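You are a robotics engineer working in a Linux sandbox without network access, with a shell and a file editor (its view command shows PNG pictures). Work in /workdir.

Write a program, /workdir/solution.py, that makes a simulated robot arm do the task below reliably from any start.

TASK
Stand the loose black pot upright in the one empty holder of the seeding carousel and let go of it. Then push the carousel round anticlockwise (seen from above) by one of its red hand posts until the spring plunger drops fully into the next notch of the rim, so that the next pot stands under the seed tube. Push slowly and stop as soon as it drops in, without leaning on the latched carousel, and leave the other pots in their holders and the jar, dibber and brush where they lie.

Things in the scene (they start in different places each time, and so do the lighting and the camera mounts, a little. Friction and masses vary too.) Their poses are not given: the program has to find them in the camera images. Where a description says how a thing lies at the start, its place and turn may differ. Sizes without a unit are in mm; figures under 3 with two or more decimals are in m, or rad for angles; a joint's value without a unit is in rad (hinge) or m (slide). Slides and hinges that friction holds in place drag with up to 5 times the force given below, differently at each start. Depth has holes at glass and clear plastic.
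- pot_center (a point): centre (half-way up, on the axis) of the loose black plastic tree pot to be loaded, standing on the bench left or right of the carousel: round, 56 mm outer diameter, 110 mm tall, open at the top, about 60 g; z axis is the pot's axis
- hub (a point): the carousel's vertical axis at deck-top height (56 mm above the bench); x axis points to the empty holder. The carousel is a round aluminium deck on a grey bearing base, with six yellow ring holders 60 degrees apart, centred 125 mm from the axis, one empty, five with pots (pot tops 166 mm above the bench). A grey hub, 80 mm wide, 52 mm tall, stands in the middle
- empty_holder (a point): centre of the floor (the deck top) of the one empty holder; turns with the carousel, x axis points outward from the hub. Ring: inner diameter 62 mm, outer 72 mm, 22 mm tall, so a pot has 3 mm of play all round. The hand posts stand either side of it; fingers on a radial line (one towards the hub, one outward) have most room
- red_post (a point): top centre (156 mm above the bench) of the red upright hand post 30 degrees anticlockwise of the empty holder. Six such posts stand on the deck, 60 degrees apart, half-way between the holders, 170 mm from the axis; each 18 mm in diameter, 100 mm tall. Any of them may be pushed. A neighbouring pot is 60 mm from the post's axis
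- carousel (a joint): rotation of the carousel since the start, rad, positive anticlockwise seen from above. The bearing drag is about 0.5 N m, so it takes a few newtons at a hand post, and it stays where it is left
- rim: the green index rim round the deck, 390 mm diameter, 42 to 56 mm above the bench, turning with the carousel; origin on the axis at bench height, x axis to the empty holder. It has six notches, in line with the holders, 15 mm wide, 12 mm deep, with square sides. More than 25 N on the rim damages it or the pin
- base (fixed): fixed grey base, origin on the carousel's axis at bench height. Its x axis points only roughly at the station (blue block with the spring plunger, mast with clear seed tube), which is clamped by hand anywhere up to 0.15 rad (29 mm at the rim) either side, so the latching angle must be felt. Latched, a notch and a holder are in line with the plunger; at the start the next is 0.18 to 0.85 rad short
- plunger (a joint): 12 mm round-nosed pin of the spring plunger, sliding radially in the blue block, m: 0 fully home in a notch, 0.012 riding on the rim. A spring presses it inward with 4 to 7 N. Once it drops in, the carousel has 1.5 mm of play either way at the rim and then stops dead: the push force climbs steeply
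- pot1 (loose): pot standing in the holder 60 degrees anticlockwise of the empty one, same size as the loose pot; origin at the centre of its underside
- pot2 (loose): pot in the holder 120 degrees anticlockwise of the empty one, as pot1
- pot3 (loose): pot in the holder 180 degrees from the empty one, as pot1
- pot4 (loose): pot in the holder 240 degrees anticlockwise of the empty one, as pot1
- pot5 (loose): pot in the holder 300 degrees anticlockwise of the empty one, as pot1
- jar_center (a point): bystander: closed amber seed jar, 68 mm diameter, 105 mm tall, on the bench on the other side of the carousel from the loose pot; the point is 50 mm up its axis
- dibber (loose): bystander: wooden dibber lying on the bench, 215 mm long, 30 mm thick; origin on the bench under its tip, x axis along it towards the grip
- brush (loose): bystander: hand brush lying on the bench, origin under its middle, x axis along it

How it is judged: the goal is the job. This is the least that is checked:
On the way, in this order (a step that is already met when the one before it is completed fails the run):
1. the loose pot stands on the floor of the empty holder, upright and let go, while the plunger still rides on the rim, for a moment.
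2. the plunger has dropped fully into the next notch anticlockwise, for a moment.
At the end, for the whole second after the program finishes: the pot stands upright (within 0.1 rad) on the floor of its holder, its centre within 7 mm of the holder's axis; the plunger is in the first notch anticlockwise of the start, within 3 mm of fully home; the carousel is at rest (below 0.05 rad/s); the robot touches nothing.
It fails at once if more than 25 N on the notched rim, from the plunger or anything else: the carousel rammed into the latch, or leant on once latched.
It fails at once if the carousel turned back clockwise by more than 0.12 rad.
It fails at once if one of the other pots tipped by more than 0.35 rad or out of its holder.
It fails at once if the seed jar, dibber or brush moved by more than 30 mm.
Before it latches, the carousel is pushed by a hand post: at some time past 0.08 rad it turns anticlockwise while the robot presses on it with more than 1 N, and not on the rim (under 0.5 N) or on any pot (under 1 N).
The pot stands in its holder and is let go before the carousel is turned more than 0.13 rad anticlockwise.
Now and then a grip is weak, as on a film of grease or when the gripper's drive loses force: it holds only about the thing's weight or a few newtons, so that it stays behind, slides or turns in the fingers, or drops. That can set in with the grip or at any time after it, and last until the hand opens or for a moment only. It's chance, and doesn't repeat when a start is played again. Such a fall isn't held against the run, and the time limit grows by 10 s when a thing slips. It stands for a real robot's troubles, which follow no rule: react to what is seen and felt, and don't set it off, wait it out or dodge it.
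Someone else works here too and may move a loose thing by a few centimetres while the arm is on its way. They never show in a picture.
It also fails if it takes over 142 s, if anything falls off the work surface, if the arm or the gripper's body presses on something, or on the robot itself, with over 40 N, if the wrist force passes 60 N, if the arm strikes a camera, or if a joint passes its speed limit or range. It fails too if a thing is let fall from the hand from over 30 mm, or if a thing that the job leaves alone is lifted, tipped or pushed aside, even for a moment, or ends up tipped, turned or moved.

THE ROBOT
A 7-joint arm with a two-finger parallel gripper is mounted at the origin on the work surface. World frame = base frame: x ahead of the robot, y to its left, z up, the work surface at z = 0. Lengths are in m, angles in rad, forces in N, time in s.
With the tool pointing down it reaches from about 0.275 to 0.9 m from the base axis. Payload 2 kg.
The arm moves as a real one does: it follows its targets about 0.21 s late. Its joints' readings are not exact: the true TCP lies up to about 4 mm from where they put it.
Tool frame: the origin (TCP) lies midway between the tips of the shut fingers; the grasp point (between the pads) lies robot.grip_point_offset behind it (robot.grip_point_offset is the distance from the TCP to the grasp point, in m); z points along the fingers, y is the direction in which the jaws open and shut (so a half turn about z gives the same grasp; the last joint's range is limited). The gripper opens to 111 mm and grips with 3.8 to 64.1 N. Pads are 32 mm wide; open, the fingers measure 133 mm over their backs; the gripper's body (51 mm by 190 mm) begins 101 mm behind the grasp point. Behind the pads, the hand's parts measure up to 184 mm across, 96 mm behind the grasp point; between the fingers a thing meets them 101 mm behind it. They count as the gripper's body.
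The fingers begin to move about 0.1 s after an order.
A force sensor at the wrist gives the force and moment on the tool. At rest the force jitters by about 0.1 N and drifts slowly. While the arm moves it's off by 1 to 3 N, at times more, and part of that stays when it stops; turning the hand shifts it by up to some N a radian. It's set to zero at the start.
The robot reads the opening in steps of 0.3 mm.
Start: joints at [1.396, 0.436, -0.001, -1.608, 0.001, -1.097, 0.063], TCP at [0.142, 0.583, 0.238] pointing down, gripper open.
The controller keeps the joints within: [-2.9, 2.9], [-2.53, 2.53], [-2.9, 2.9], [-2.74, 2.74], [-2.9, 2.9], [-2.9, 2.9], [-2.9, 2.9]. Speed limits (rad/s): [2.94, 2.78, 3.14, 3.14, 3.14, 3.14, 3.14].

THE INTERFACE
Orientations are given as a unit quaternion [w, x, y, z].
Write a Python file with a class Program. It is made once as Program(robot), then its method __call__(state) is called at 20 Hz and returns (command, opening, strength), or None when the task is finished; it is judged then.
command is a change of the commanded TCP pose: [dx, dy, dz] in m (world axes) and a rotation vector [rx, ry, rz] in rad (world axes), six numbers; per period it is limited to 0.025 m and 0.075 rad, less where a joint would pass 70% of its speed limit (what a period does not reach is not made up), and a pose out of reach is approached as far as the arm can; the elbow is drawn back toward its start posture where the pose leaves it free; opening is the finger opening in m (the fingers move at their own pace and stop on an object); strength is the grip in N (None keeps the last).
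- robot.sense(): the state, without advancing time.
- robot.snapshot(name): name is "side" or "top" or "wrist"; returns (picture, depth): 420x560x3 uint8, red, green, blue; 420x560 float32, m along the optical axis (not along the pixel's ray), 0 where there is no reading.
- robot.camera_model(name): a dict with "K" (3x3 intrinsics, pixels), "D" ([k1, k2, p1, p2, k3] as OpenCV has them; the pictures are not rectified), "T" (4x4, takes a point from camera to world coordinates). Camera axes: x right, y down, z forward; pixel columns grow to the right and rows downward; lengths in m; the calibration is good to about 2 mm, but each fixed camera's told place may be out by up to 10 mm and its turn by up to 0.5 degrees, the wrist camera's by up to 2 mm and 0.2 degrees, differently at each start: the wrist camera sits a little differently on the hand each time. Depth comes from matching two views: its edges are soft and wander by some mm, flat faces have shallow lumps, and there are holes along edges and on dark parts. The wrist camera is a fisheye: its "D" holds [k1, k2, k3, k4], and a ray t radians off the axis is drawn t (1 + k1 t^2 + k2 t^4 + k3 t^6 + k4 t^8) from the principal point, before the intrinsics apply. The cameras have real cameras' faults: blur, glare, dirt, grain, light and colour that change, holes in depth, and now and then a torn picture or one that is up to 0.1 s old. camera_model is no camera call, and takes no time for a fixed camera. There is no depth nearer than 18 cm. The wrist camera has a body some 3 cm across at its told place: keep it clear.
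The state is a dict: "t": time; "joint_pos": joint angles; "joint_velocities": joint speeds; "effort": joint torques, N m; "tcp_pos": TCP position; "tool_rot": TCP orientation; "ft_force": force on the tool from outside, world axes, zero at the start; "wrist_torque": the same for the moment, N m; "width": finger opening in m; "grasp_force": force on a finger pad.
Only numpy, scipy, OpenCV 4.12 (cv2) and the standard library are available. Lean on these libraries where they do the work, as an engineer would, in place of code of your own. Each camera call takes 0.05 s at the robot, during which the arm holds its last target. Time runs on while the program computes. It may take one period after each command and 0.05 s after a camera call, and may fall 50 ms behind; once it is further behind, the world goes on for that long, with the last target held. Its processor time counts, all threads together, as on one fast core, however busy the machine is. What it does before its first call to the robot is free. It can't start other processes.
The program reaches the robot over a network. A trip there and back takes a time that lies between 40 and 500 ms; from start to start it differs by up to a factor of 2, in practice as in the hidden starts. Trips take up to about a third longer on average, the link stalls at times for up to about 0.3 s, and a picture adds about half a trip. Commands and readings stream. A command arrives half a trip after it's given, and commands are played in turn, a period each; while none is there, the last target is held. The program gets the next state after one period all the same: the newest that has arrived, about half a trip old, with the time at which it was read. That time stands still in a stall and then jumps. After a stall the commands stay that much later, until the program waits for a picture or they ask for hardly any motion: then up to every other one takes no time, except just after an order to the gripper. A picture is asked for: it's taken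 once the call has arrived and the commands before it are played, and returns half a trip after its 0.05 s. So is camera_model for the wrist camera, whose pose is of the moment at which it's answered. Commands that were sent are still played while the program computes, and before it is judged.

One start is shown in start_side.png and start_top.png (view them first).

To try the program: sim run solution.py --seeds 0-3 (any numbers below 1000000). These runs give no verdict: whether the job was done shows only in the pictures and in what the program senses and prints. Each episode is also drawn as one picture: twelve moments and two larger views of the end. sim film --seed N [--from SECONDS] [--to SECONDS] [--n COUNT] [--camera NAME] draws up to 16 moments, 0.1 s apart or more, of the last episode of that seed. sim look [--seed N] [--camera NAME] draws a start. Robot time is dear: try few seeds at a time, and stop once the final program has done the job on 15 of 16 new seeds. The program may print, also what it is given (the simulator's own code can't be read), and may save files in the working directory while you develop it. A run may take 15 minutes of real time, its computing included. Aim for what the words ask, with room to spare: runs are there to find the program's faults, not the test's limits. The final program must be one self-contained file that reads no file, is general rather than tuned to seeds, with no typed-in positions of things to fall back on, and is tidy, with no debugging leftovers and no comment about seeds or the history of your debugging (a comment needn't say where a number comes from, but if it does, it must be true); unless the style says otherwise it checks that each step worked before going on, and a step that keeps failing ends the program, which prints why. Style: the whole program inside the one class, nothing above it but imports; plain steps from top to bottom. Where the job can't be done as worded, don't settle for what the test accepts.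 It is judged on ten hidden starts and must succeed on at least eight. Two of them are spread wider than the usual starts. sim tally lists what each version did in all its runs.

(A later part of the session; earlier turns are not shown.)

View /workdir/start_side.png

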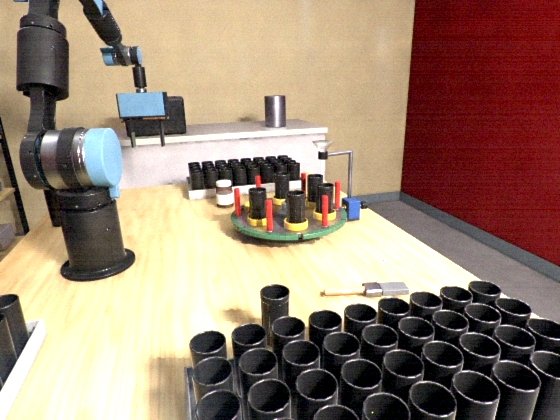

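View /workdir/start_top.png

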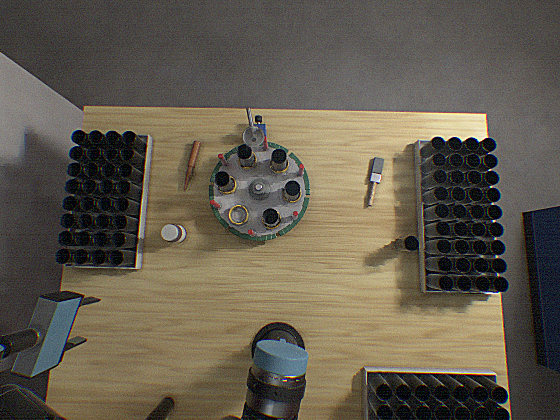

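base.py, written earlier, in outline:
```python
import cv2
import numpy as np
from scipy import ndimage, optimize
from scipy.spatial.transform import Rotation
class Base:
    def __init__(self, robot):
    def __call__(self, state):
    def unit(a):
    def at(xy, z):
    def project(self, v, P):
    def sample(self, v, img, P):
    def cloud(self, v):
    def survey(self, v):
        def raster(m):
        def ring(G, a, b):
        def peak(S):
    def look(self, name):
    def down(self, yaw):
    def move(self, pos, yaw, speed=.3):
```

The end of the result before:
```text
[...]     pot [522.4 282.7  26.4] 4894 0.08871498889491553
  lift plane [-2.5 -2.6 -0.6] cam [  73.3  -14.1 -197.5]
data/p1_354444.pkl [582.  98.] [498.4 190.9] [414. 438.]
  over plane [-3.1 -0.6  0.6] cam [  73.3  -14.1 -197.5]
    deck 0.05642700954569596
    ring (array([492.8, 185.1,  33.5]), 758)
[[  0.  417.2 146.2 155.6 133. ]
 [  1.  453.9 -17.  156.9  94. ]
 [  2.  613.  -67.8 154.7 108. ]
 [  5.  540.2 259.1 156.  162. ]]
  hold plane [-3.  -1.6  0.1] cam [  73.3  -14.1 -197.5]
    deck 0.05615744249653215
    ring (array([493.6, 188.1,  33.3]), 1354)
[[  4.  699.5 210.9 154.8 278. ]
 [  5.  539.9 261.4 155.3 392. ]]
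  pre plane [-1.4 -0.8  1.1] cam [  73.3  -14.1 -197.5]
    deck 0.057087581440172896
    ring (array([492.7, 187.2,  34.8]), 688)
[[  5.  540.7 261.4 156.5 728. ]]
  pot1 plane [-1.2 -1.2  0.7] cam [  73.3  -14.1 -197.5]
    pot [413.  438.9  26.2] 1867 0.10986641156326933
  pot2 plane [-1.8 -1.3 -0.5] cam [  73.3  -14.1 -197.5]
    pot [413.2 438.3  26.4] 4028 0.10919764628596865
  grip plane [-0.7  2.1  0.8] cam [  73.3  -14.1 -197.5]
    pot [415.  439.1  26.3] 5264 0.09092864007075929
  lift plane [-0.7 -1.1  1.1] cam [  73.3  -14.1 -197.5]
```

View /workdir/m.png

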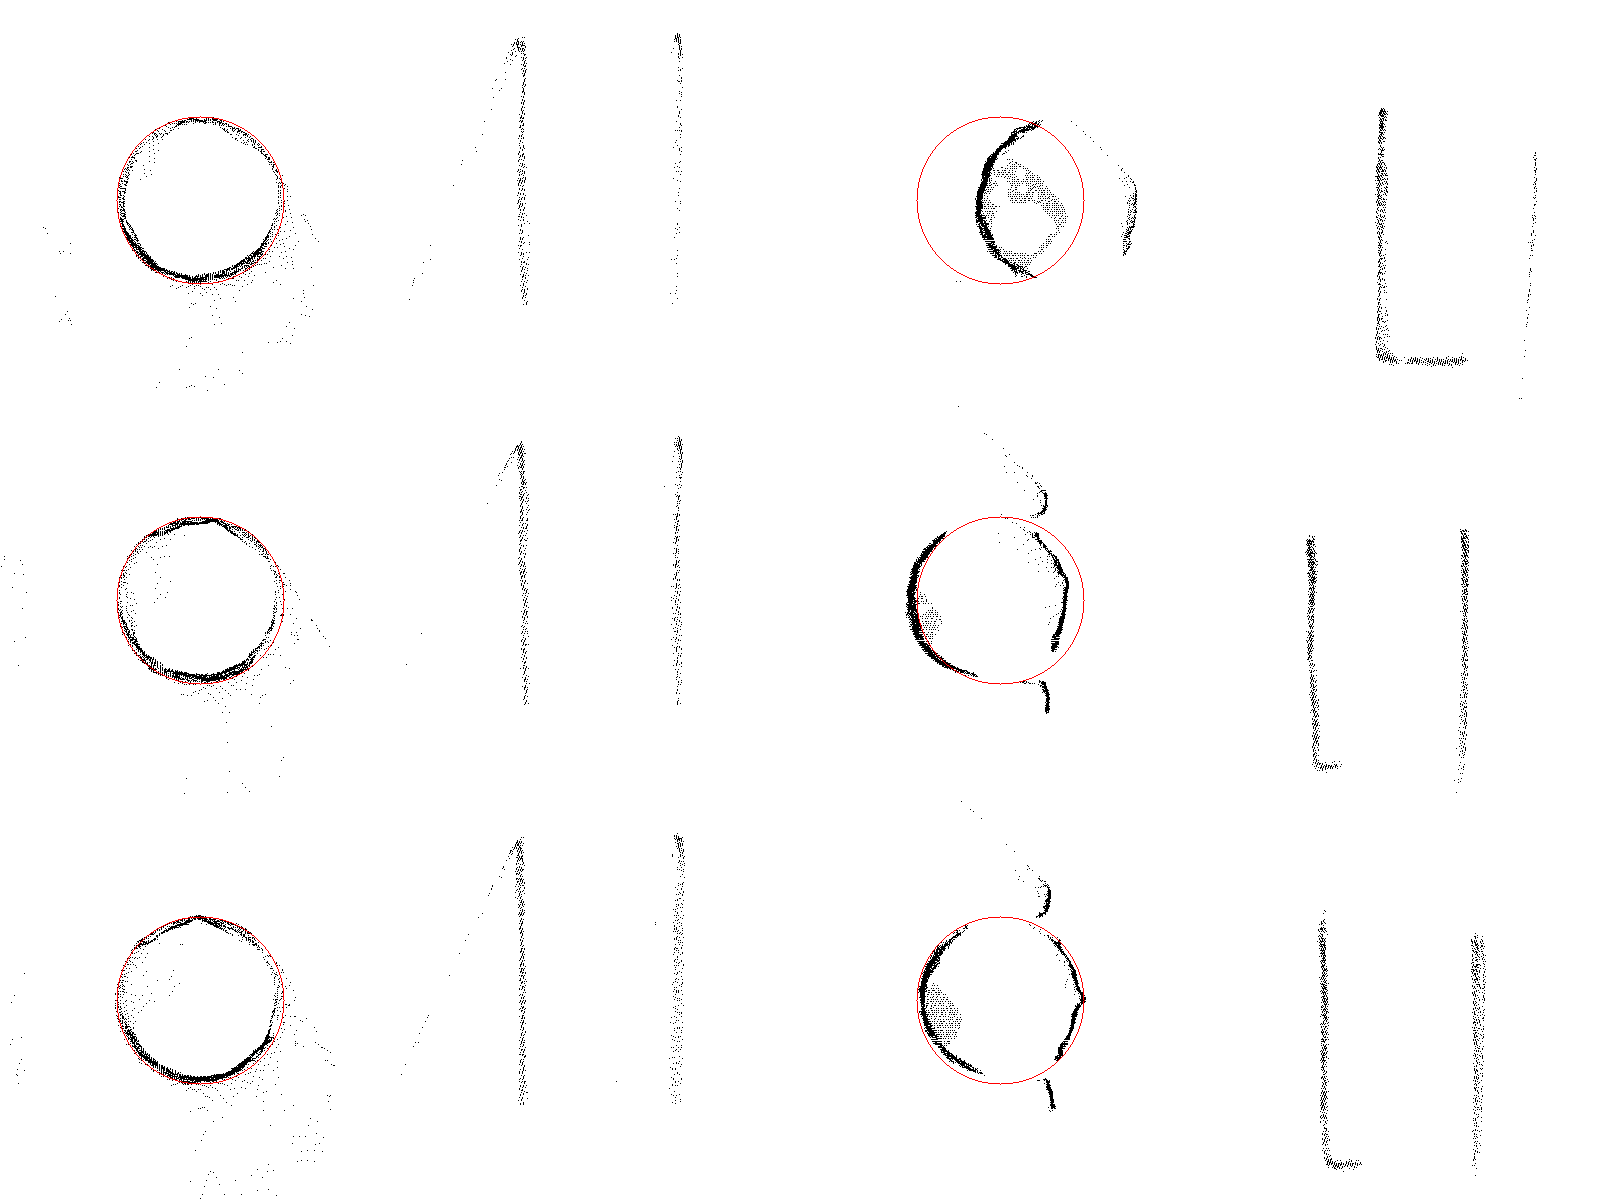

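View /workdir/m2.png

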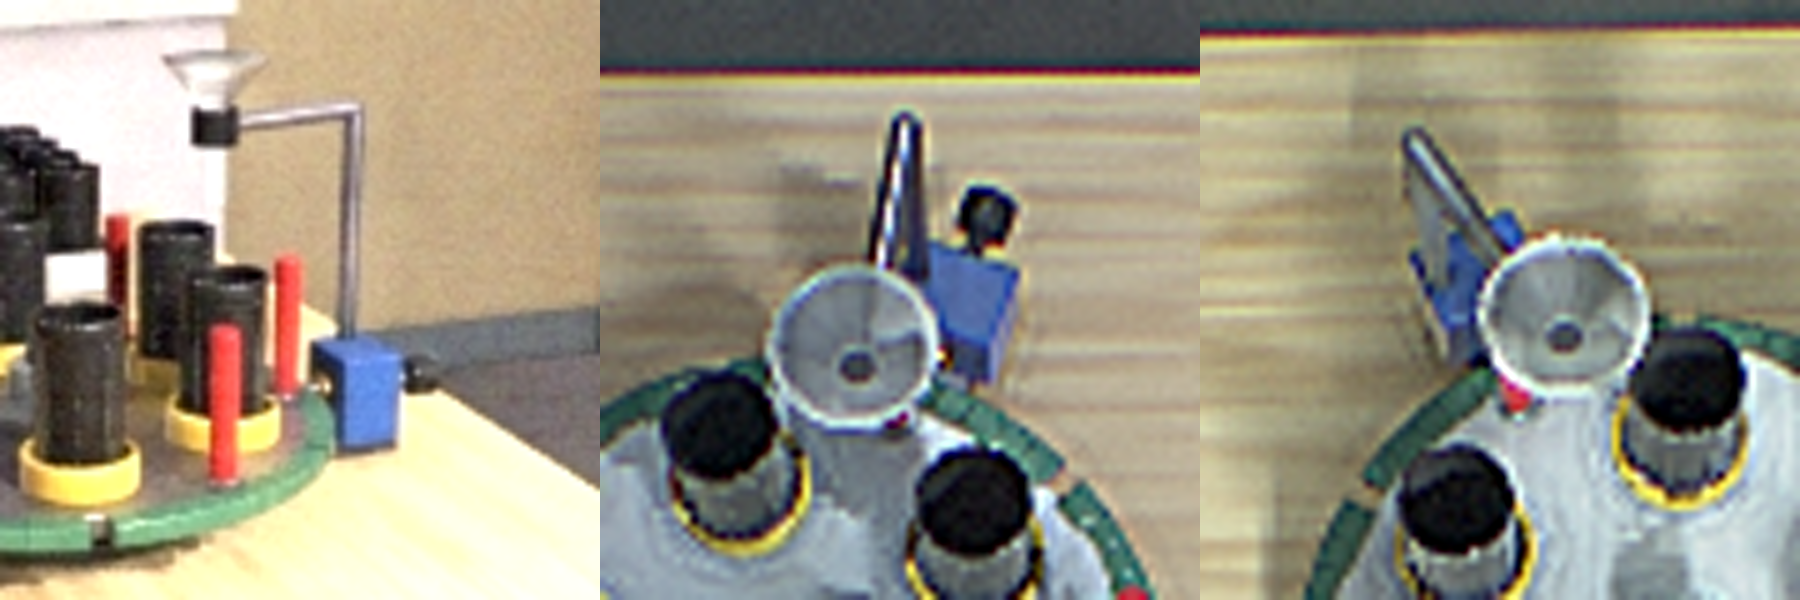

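```bash
cd /workdir; cat base.py > probe2.py; cat >> probe2.py <<'E'
import pickle
class Program(Base):
    def job(s):
        np.set_printoptions(precision=4,suppress=True,linewidth=200)
        s.pos=s.state['tcp_pos']; x=Rotation.from_quat(s.state['tool_rot'],scalar_first=True).apply([1,0,0]); s.yaw=np.arctan2(x[1],x[0])
        D={}; log=[]
        def snap(n):
            yield from s.wait(.6); D[n]=s.look('wrist')
        D['top']=s.look('top'); hub,ph,stn,pot=D['res']=s.survey(dict(D['top']))
        yield from s.move([*s.pos[:2],.36],s.yaw)
        view=[*(hub+.1*s.unit(stn)),.36]
        yield from s.move(view,stn); yield from snap('stn')
        v=D['stn'];P=s.cloud(v);h=P[...,2];r,g,b=cv2.split(v['rgb'].astype(np.float32));t=r+g+b+30
        Q=P[((r-g)/t>.15)&(h>.1)&(h<.165)&(np.linalg.norm(P[...,:2]-hub,axis=-1)<.21)]
        def res(x):
            d=np.linalg.norm(Q[:,None,:2]-x[:2]-.17*s.unit(x[2]+np.radians(30+60*np.arange(6))),axis=-1).min(1)-.009
            return np.where(Q[:,2]>.15,np.maximum(d,0),d)
        x=optimize.least_squares(res,[*hub,ph],loss='soft_l1',f_scale=.001).x; hub,ph=x[:2],x[2]
        Q=P[(h>.275)&(h<.31)&(np.linalg.norm(P[...,:2]-hub-.125*s.unit(stn),axis=-1)<.06)]
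        c=optimize.least_squares(lambda x:np.linalg.norm(Q[:,:2]-x[:2],axis=1)-x[2],[*Q.mean(0)[:2],.03],loss='soft_l1',f_scale=.001).x
        s2=np.arctan2(*(c[:2]-hub)[::-1]); rem=(s2-ph)%(np.pi/3); print(x,c,stn,s2,rem); D['fit']=(hub,ph,s2)
        A=ph+np.radians(30+60*np.arange(-3,3)); a0=A[np.argmin(abs(A+rem/2-stn-np.pi))]
        def pose(a): return np.r_[hub+.17*s.unit(a)-.021*s.unit(a+np.pi/2),.13]
        a=a0-.08; s.opening=0; s.strength=40
        yield from s.move([*pose(a)[:2],.36],a-np.pi); yield from s.move([*pose(a)[:2],.18],a-np.pi); yield from s.move(pose(a),a-np.pi,.06); yield from snap('pre')
        f0=s.state['ft_force'].copy(); F=[]
        def step(v):
            nonlocal a
            d=v*.05/.17; a+=d; c=np.r_[pose(a)-s.pos,0,0,d]; s.pos=pose(a); s.yaw+=d
            st=s.state; am=np.arctan2(*(st['tcp_pos'][:2]-hub)[::-1])%(2*np.pi)+np.arctan2(.021,.17); f=st['ft_force']-f0
            log.append([st['t'],(a-a0-rem)*170,(am-a0-rem)*170,-f[:2]@s.unit(a+np.pi/2),f[:2]@s.unit(a),f[2]]); return c
        while a<a0+rem-.1: yield step(.02)
        while a<a0+rem+.08:
            yield step(.0015); F.append(log[-1][3])
            if len(F)>60 and F[-1]>np.median(F[20:60])+5: break
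        for _ in range(40): yield step(-.005)
        yield from s.move([*s.pos[:2],.36],s.yaw); s.opening=.111; yield from s.move(view,stn); yield from snap('stn2')
        D['log']=np.array(log)
        f='/workdir/data/p2_%d.pkl'%(abs(D['top']['T'][0,3])*1e6); print(f); pickle.dump(D,open(f,'wb'))
E
sim run probe2.py --seeds 6-8
cat > v3.py <<'E'
import pickle,glob,cv2,numpy as np
from base import Base
b=Base.__new__(Base)
def hm(v):
    P=b.cloud(v);h=cv2.applyColorMap(np.clip(np.nan_to_num(P[...,2]+.02)/.22*255,0,255).astype(np.uint8),cv2.COLORMAP_TURBO); h[v['depth']==0]=255;return h
Ds=[pickle.load(open(f,'rb')) for f in sorted(glob.glob('data/p2*'))]
cv2.imwrite('m.png',np.vstack([np.hstack([D['stn']['rgb'][...,::-1],hm(D['stn']),D['stn2']['rgb'][...,::-1]]) for D in Ds]))
R=[]
for D in Ds:
    L=D['log'];im=np.full((400,1500,3),255,np.uint8)
    X=lambda x:1250+x*20;Y=lambda y:330-y*14
    for x in range(-60,12,5): cv2.line(im,(X(x),0),(X(x),400),(220,)*3);cv2.putText(im,str(x),(X(x),395),0,.4,0)
    for y in range(0,25,5): cv2.line(im,(0,Y(y)),(1500,Y(y)),(220,)*3);cv2.putText(im,str(y),(0,Y(y)),0,.4,0)
    for k,c in((3,(0,0,255)),(4,(0,160,0)),(5,(255,0,0))): cv2.polylines(im,[np.c_[X(L[:,2]),Y(L[:,k])].astype(np.int32)],False,c)
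    R.append(im); i=L[:,3].argmax(); print(L[i-24:i+6:2].round(2))
cv2.imwrite('m2.png',np.vstack(R))
E
python3 -c "import numpy as np;np.set_printoptions(suppress=True);exec(open('v3.py').read())"
```

View /workdir/m.png

View /workdir/m2.png

```text
seed 6: ran (40.08 s, 0.38 s of it while the program computed)
  peaks (forces smoothed over 0.04 s; joint_speed as a share of its limit): {'wrist_N': 20.65, 'joint_speed': 0.23}
  printed:
    second (array([0.078, 0.046]), np.float32(0.16779238))
    plane [ 0.0011 -0.0066 -0.0001] hub [ 0.606 -0.006] 629.046 ph [ 31.  91. 151. 211. 271. 331.] [132  86   0  43 111 108] [ 76.  61. 461.  85.  63.  73.] stn [ 0.8483 -0.0598  0.0739] 32 pot [ 0.342 -0.386] 0.72871655 mast 0.2876317697829
    [ 0.6043 -0.0126  2.6276] [ 0.7282 -0.0348  0.0282] -0.21842555027613592 -0.17792410925612778 0.33611580657083207
    /workdir/data/p2_379842.pkl
seed 7: ran (44.59 s, 0.22 s of it while the program computed)
  peaks (forces smoothed over 0.04 s; joint_speed as a share of its limit): {'wrist_N': 20.11, 'joint_speed': 0.23}
  printed:
    second (array([0.078, 0.022]), np.float32(0.54842544))
    plane [ 0.006  -0.001  -0.0002] hub [ 0.602 -0.046] 651.7733 ph [ 70. 130. 190. 250. 310. 370.] [ 48   0  27  98 142 175] [ 36. 300.  40.  37.  44.  42.] stn [ 0.8552 -0.1123  0.0437] 5 pot [0.37  0.274] 0.78922385 mast 0.2866661367592952
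    [ 0.603  -0.0459  2.2644] [ 0.7286 -0.0693  0.0285] -0.25596596024189766 -0.18442262972136486 0.6927398139281904
    /workdir/data/p2_338204.pkl
seed 8: ran (43.88 s, 0.36 s of it while the program computed)
  peaks (forces smoothed over 0.04 s; joint_speed as a share of its limit): {'wrist_N': 22.38, 'joint_speed': 0.24}
  printed:
    second (array([ 0.098, -0.002]), np.float32(0.44092095))
    plane [-0.0001 -0.0005  0.0006] hub [0.598 0.058] 669.053 ph [ 42. 102. 162. 222. 282. 342.] [139  61   0  53 125 128] [ 53.  56. 364.  65.  48.  54.] stn [0.8396 0.0959 0.0906] 9 pot [0.37  0.358] 0.787873 mast 0.2877441558644075
    [0.5898 0.0595 2.8171] [0.7124 0.0891 0.0283] 0.1556553693509091 0.2369589992037318 0.5614094805812215
    /workdir/data/p2_376355.pkl
seed 6 drawn, picture: /workdir/pics/film_8_6.png
seed 7 drawn, picture: /workdir/pics/film_8_7.png
seed 8 drawn, picture: /workdir/pics/film_8_8.png
3 run
[[35.81  8.46  5.61 11.67 -0.44  5.47]
 [35.91  8.61  5.63 11.86 -0.19  5.96]
 [35.99  8.76  5.65 12.53 -0.39  5.9 ]
 [36.1   8.91  5.66 12.77 -0.59  6.66]
 [36.21  9.06  5.68 13.35 -0.41  7.17]
 [36.31  9.21  5.71 13.88 -0.43  7.36]
 [36.41  9.36  5.74 14.41 -0.78  7.54]
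 [36.51  8.86  5.75 14.88 -0.64  8.24]
 [36.61  8.36  5.77 15.2  -0.62  8.37]
 [36.7   7.86  5.78 15.69 -0.69  8.64]
 [36.8   7.36  5.81 16.16 -0.67  9.09]
 [36.91  6.86  5.83 16.8  -0.68  9.38]
 [37.    6.36  5.85 17.15 -0.77  9.85]
 [37.11  5.86  5.86 17.01 -0.52 10.06]
 [37.21  5.36  5.85 16.79 -0.55 10.24]]
[[35.15 10.29  6.66 13.38 -2.83  7.79]
 [35.25 10.44  6.68 13.73 -3.04  8.32]
 [35.35 10.59  6.7  14.22 -3.09  8.96]
 [35.45 10.74  6.71 14.74 -3.23  9.38]
 [35.55 10.89  6.73 14.75 -3.39  9.77]
 [35.65 11.04  6.75 15.18 -3.3   9.96]
 [35.75 10.86  6.76 15.7  -3.49 10.39]
 [35.84 10.36  6.77 15.96 -3.56 10.85]
 [35.95  9.86  6.79 16.49 -3.59 11.13]
 [36.05  9.36  6.8  17.04 -3.6  11.64]
 [36.15  8.86  6.82 17.39 -3.67 12.01]
 [36.25  8.36  6.83 17.94 -3.78 12.62]
 [36.35  7.86  6.83 18.08 -3.81 12.72]
 [36.45  7.36  6.82 17.84 -3.38 12.67]
 [36.54  6.86  6.79 15.79 -1.43 11.87]]
[[31.31  6.06  2.82 13.66 -2.44  4.82]
 [31.41  6.21  2.85 14.01 -2.55  5.13]
 [31.5   6.36  2.87 14.48 -2.42  5.32]
 [31.61  6.51  2.89 14.94 -2.35  5.65]
 [31.72  6.66  2.91 15.44 -2.67  5.73]
 [31.81  6.81  2.93 15.91 -2.41  6.09]
 [31.92  6.31  2.95 16.53 -2.42  6.51]
 [32.01  5.81  2.97 16.96 -2.49  6.77]
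 [32.12  5.31  2.99 17.46 -2.61  7.28]
 [32.21  4.81  3.   17.82 -2.46  7.38]
 [32.31  4.31  3.02 18.37 -2.43  7.96]
 [32.42  3.81  3.04 18.86 -2.53  8.32]
 [32.52  3.31  3.06 19.38 -2.54  8.68]
 [32.61  2.81  3.05 19.2  -2.5   8.76]
 [32.71  2.31  3.04 18.57 -2.28  8.39]]
```

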